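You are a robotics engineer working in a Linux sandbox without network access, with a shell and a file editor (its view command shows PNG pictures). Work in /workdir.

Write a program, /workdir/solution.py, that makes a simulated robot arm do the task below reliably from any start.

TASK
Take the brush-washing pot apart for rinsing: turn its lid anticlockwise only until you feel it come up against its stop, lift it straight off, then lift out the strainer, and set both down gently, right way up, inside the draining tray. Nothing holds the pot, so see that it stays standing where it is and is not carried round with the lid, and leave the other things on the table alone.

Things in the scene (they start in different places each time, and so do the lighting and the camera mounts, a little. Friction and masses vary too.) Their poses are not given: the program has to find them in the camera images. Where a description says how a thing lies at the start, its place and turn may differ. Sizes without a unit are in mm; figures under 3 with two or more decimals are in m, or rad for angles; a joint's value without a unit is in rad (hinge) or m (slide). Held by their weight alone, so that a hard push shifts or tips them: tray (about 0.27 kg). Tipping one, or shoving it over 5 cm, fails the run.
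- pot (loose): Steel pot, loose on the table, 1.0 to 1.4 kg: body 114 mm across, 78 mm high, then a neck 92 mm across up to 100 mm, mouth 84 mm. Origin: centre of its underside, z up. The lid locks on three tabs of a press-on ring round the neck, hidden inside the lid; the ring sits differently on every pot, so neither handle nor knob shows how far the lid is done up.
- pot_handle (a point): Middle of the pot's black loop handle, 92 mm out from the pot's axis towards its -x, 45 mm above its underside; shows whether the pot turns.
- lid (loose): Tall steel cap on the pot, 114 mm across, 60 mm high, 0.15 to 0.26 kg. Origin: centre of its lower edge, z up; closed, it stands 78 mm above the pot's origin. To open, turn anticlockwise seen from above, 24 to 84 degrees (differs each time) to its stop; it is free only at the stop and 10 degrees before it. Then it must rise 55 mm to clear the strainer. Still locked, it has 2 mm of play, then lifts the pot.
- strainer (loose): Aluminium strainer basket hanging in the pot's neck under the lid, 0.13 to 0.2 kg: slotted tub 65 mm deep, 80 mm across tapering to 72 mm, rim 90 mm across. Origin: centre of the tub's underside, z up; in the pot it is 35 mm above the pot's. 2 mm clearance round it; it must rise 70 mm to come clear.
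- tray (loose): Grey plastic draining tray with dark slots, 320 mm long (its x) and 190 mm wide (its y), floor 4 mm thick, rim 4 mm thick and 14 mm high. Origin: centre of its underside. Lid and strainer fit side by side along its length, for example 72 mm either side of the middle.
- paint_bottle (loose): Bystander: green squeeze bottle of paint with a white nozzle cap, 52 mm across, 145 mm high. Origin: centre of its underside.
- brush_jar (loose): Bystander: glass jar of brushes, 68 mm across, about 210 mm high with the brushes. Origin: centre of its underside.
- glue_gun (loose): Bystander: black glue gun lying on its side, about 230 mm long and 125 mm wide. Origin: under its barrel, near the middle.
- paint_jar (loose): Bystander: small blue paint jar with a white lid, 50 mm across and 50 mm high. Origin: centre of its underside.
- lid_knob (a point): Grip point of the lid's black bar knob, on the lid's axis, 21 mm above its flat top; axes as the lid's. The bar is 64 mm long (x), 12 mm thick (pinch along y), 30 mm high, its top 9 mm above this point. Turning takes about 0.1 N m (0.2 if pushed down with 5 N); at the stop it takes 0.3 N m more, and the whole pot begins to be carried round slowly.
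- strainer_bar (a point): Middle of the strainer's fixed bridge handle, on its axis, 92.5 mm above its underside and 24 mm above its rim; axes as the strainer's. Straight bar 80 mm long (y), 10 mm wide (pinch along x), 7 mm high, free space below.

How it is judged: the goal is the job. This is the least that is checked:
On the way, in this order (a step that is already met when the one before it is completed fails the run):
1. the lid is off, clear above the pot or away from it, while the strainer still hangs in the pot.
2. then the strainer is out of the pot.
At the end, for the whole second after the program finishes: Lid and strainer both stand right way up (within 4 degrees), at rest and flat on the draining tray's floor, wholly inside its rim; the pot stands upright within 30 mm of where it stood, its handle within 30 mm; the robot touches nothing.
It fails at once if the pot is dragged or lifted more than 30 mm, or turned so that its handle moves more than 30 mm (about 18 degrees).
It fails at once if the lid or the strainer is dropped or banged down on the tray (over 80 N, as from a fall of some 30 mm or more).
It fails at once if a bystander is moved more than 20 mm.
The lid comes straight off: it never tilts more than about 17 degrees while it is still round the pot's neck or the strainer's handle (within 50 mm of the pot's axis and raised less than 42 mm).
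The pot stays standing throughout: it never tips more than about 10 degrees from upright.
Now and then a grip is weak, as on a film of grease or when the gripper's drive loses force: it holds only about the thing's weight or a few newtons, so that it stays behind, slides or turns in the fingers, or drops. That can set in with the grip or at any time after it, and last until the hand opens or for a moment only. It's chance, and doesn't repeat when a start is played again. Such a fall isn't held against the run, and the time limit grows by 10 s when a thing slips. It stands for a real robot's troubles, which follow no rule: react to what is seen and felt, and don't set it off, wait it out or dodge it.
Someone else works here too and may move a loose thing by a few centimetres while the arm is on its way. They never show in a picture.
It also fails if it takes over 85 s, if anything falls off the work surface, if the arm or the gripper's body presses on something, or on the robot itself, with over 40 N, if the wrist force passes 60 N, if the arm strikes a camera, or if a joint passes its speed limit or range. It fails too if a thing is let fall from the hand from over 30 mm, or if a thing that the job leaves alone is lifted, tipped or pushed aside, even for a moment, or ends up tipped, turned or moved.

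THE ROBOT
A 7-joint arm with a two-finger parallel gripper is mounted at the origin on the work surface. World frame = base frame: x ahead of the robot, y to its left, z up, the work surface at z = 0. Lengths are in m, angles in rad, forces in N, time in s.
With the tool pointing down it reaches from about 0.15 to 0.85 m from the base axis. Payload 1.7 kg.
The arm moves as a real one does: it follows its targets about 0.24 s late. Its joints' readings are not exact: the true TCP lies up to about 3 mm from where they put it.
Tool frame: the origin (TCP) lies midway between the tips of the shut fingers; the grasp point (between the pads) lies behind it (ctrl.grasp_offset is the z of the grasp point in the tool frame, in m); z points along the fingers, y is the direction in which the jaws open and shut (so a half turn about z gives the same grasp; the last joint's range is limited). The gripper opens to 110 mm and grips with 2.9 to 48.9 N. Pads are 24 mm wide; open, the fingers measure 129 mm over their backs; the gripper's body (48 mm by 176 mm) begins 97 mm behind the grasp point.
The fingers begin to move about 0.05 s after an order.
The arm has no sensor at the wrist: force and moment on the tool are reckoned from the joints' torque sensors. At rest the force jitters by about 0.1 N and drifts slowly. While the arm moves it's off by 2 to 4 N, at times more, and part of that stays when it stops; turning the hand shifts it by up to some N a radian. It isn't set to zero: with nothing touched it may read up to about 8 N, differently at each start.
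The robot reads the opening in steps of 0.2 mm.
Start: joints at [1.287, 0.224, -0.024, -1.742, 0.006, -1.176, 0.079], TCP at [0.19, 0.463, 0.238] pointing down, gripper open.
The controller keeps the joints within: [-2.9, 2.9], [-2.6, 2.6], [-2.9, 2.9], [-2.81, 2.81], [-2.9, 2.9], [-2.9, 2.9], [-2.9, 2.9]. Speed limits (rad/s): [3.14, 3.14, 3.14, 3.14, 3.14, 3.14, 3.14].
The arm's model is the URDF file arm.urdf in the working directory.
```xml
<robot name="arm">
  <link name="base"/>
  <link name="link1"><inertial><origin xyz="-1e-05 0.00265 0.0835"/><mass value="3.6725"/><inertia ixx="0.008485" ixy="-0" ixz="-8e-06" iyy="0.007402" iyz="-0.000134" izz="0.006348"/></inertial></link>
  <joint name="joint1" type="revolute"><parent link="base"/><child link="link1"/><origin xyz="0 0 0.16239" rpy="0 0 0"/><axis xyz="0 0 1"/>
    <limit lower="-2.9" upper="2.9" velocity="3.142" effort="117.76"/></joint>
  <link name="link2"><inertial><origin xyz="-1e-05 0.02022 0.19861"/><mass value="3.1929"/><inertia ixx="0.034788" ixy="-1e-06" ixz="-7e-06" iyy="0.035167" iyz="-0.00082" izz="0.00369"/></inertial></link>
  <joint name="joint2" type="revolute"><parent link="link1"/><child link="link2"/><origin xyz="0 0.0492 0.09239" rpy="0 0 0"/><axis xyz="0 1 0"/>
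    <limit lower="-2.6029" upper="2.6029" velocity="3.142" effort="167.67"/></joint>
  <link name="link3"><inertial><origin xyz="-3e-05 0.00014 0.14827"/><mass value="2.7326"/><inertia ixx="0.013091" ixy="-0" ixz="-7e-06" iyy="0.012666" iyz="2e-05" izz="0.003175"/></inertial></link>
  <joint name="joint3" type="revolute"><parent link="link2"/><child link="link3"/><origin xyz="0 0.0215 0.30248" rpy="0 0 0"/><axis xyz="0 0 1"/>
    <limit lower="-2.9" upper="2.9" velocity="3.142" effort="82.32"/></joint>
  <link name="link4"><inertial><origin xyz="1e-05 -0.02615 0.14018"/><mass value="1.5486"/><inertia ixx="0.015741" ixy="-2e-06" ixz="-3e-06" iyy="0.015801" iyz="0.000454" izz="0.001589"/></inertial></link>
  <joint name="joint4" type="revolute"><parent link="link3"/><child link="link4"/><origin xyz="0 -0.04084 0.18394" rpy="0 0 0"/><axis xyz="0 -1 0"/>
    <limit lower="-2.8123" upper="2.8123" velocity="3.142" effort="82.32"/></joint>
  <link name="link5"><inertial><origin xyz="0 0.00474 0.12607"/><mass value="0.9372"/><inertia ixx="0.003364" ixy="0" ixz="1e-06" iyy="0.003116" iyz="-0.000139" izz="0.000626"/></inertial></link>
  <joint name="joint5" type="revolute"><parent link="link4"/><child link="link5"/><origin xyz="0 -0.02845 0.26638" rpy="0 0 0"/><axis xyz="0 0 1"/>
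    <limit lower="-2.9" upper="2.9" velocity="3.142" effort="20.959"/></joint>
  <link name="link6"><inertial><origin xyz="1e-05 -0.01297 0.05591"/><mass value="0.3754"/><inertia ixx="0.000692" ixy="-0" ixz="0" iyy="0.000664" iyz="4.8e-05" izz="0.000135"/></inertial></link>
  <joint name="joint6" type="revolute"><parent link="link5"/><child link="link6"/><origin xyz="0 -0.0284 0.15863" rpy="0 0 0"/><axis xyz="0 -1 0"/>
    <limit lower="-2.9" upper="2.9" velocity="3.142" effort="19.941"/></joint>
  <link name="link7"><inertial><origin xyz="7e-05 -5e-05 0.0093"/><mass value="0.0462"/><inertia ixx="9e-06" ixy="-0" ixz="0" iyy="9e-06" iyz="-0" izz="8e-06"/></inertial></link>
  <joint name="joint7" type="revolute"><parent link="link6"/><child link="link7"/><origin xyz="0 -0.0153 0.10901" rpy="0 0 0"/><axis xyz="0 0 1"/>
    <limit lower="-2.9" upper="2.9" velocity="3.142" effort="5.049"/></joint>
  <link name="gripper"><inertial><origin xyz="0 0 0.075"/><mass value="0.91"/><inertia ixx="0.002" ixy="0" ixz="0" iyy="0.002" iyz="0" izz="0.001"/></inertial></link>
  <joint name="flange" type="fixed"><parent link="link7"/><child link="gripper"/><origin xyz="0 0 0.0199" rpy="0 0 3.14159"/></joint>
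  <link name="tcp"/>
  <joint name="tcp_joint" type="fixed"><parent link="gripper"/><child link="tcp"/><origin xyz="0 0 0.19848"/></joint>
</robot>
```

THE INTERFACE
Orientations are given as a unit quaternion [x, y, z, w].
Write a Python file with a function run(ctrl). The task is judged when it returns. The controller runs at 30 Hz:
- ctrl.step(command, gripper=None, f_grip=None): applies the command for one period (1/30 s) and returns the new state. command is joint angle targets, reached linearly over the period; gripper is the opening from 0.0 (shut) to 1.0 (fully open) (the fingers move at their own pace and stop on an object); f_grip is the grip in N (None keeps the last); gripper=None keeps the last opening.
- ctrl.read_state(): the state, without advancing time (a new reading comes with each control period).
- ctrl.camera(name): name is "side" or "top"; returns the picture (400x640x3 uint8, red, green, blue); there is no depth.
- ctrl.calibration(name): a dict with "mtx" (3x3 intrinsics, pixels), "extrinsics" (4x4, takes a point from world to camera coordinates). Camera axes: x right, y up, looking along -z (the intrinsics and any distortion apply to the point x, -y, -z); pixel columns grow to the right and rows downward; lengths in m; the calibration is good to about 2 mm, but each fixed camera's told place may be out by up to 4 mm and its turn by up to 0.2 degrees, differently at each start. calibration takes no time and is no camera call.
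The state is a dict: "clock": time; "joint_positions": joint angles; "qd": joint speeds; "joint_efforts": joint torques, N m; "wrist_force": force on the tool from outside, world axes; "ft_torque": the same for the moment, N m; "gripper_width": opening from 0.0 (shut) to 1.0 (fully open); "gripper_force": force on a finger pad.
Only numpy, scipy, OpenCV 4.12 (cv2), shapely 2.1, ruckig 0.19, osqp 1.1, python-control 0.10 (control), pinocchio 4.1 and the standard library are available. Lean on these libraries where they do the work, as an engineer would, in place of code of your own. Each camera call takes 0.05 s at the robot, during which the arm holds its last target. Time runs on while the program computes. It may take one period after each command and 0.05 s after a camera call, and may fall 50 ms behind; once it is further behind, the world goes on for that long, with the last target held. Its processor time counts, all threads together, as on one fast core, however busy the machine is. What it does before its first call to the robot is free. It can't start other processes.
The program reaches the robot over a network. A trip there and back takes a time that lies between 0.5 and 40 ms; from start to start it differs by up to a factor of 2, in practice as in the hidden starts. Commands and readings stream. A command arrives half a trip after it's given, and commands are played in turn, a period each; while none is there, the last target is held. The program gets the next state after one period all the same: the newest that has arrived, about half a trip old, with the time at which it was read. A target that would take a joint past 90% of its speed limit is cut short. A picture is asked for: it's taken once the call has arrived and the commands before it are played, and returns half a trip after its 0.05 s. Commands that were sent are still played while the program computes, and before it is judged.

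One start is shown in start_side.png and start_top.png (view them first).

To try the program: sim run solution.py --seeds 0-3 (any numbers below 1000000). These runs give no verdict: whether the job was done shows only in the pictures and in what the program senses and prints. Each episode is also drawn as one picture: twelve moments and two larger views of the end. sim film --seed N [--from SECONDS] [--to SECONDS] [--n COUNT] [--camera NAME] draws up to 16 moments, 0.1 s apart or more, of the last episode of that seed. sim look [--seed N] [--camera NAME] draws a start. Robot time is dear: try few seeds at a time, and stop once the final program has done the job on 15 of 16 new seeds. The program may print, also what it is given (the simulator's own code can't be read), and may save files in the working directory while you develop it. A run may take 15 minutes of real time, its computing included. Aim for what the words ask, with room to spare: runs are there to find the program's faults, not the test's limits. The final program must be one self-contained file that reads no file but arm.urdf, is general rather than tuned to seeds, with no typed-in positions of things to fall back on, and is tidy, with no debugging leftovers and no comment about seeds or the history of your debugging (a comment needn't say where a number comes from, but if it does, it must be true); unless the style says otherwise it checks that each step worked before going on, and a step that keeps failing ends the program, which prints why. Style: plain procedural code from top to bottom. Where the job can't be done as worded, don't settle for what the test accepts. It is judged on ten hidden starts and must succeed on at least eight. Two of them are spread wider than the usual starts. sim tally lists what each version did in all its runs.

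View /workdir/start_side.png

View /workdir/start_top.png

```bash
cd /workdir; ls -la; cat arm.urdf | head -50; sim --help; nproc; python -V
```

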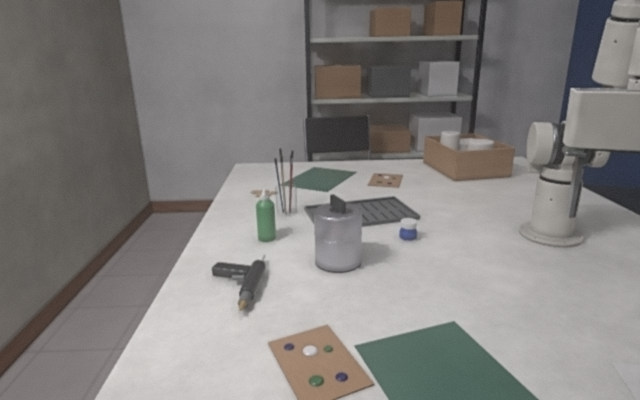

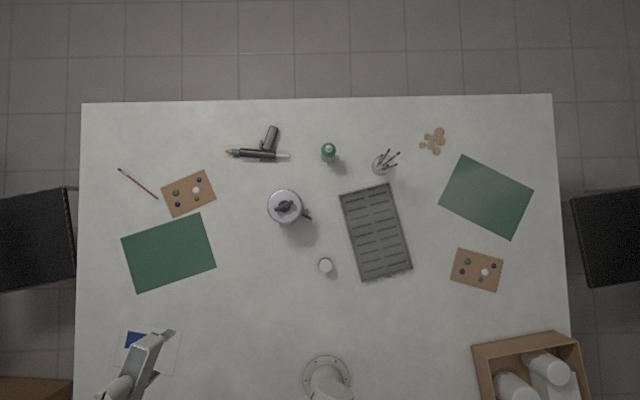

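```text
total 608
drwxr-xr-x  3 agent agent   4096 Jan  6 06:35 .
drwxr-xr-x 23 root  root    4096 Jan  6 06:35 ..
-rw-r--r--  1 agent agent   3458 Jan  1  1970 arm.urdf
drwxr-xr-x  2 agent agent   4096 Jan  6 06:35 pics
-rw-r--r--  1 agent agent 298205 Jan  1  1970 start_side.png
-rw-r--r--  1 agent agent 306162 Jan  1  1970 start_top.png
<robot name="arm">
  <link name="base"/>
  <link name="link1"><inertial><origin xyz="-1e-05 0.00265 0.0835"/><mass value="3.6725"/><inertia ixx="0.008485" ixy="-0" ixz="-8e-06" iyy="0.007402" iyz="-0.000134" izz="0.006348"/></inertial></link>
  <joint name="joint1" type="revolute"><parent link="base"/><child link="link1"/><origin xyz="0 0 0.16239" rpy="0 0 0"/><axis xyz="0 0 1"/>
    <limit lower="-2.9" upper="2.9" velocity="3.142" effort="117.76"/></joint>
  <link name="link2"><inertial><origin xyz="-1e-05 0.02022 0.19861"/><mass value="3.1929"/><inertia ixx="0.034788" ixy="-1e-06" ixz="-7e-06" iyy="0.035167" iyz="-0.00082" izz="0.00369"/></inertial></link>
  <joint name="joint2" type="revolute"><parent link="link1"/><child link="link2"/><origin xyz="0 0.0492 0.09239" rpy="0 0 0"/><axis xyz="0 1 0"/>
    <limit lower="-2.6029" upper="2.6029" velocity="3.142" effort="167.67"/></joint>
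  <link name="link3"><inertial><origin xyz="-3e-05 0.00014 0.14827"/><mass value="2.7326"/><inertia ixx="0.013091" ixy="-0" ixz="-7e-06" iyy="0.012666" iyz="2e-05" izz="0.003175"/></inertial></link>
  <joint name="joint3" type="revolute"><parent link="link2"/><child link="link3"/><origin xyz="0 0.0215 0.30248" rpy="0 0 0"/><axis xyz="0 0 1"/>
    <limit lower="-2.9" upper="2.9" velocity="3.142" effort="82.32"/></joint>
  <link name="link4"><inertial><origin xyz="1e-05 -0.02615 0.14018"/><mass value="1.5486"/><inertia ixx="0.015741" ixy="-2e-06" ixz="-3e-06" iyy="0.015801" iyz="0.000454" izz="0.001589"/></inertial></link>
  <joint name="joint4" type="revolute"><parent link="link3"/><child link="link4"/><origin xyz="0 -0.04084 0.18394" rpy="0 0 0"/><axis xyz="0 -1 0"/>
    <limit lower="-2.8123" upper="2.8123" velocity="3.142" effort="82.32"/></joint>
  <link name="link5"><inertial><origin xyz="0 0.00474 0.12607"/><mass value="0.9372"/><inertia ixx="0.003364" ixy="0" ixz="1e-06" iyy="0.003116" iyz="-0.000139" izz="0.000626"/></inertial></link>
  <joint name="joint5" type="revolute"><parent link="link4"/><child link="link5"/><origin xyz="0 -0.02845 0.26638" rpy="0 0 0"/><axis xyz="0 0 1"/>
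    <limit lower="-2.9" upper="2.9" velocity="3.142" effort="20.959"/></joint>
  <link name="link6"><inertial><origin xyz="1e-05 -0.01297 0.05591"/><mass value="0.3754"/><inertia ixx="0.000692" ixy="-0" ixz="0" iyy="0.000664" iyz="4.8e-05" izz="0.000135"/></inertial></link>
  <joint name="joint6" type="revolute"><parent link="link5"/><child link="link6"/><origin xyz="0 -0.0284 0.15863" rpy="0 0 0"/><axis xyz="0 -1 0"/>
    <limit lower="-2.9" upper="2.9" velocity="3.142" effort="19.941"/></joint>
  <link name="link7"><inertial><origin xyz="7e-05 -5e-05 0.0093"/><mass value="0.0462"/><inertia ixx="9e-06" ixy="-0" ixz="0" iyy="9e-06" iyz="-0" izz="8e-06"/></inertial></link>
  <joint name="joint7" type="revolute"><parent link="link6"/><child link="link7"/><origin xyz="0 -0.0153 0.10901" rpy="0 0 0"/><axis xyz="0 0 1"/>
    <limit lower="-2.9" upper="2.9" velocity="3.142" effort="5.049"/></joint>
  <link name="gripper"><inertial><origin xyz="0 0 0.075"/><mass value="0.91"/><inertia ixx="0.002" ixy="0" ixz="0" iyy="0.002" iyz="0" izz="0.001"/></inertial></link>
  <joint name="flange" type="fixed"><parent link="link7"/><child link="gripper"/><origin xyz="0 0 0.0199" rpy="0 0 3.14159"/></joint>
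  <link name="tcp"/>
  <joint name="tcp_joint" type="fixed"><parent link="gripper"/><child link="tcp"/><origin xyz="0 0 0.19848"/></joint>
</robot>usage: sim [-h] {run,look,film,tally} ...

positional arguments:
  {run,look,film,tally}

options:
  -h, --help            show this help message and exit
4
Python 3.13.15
```

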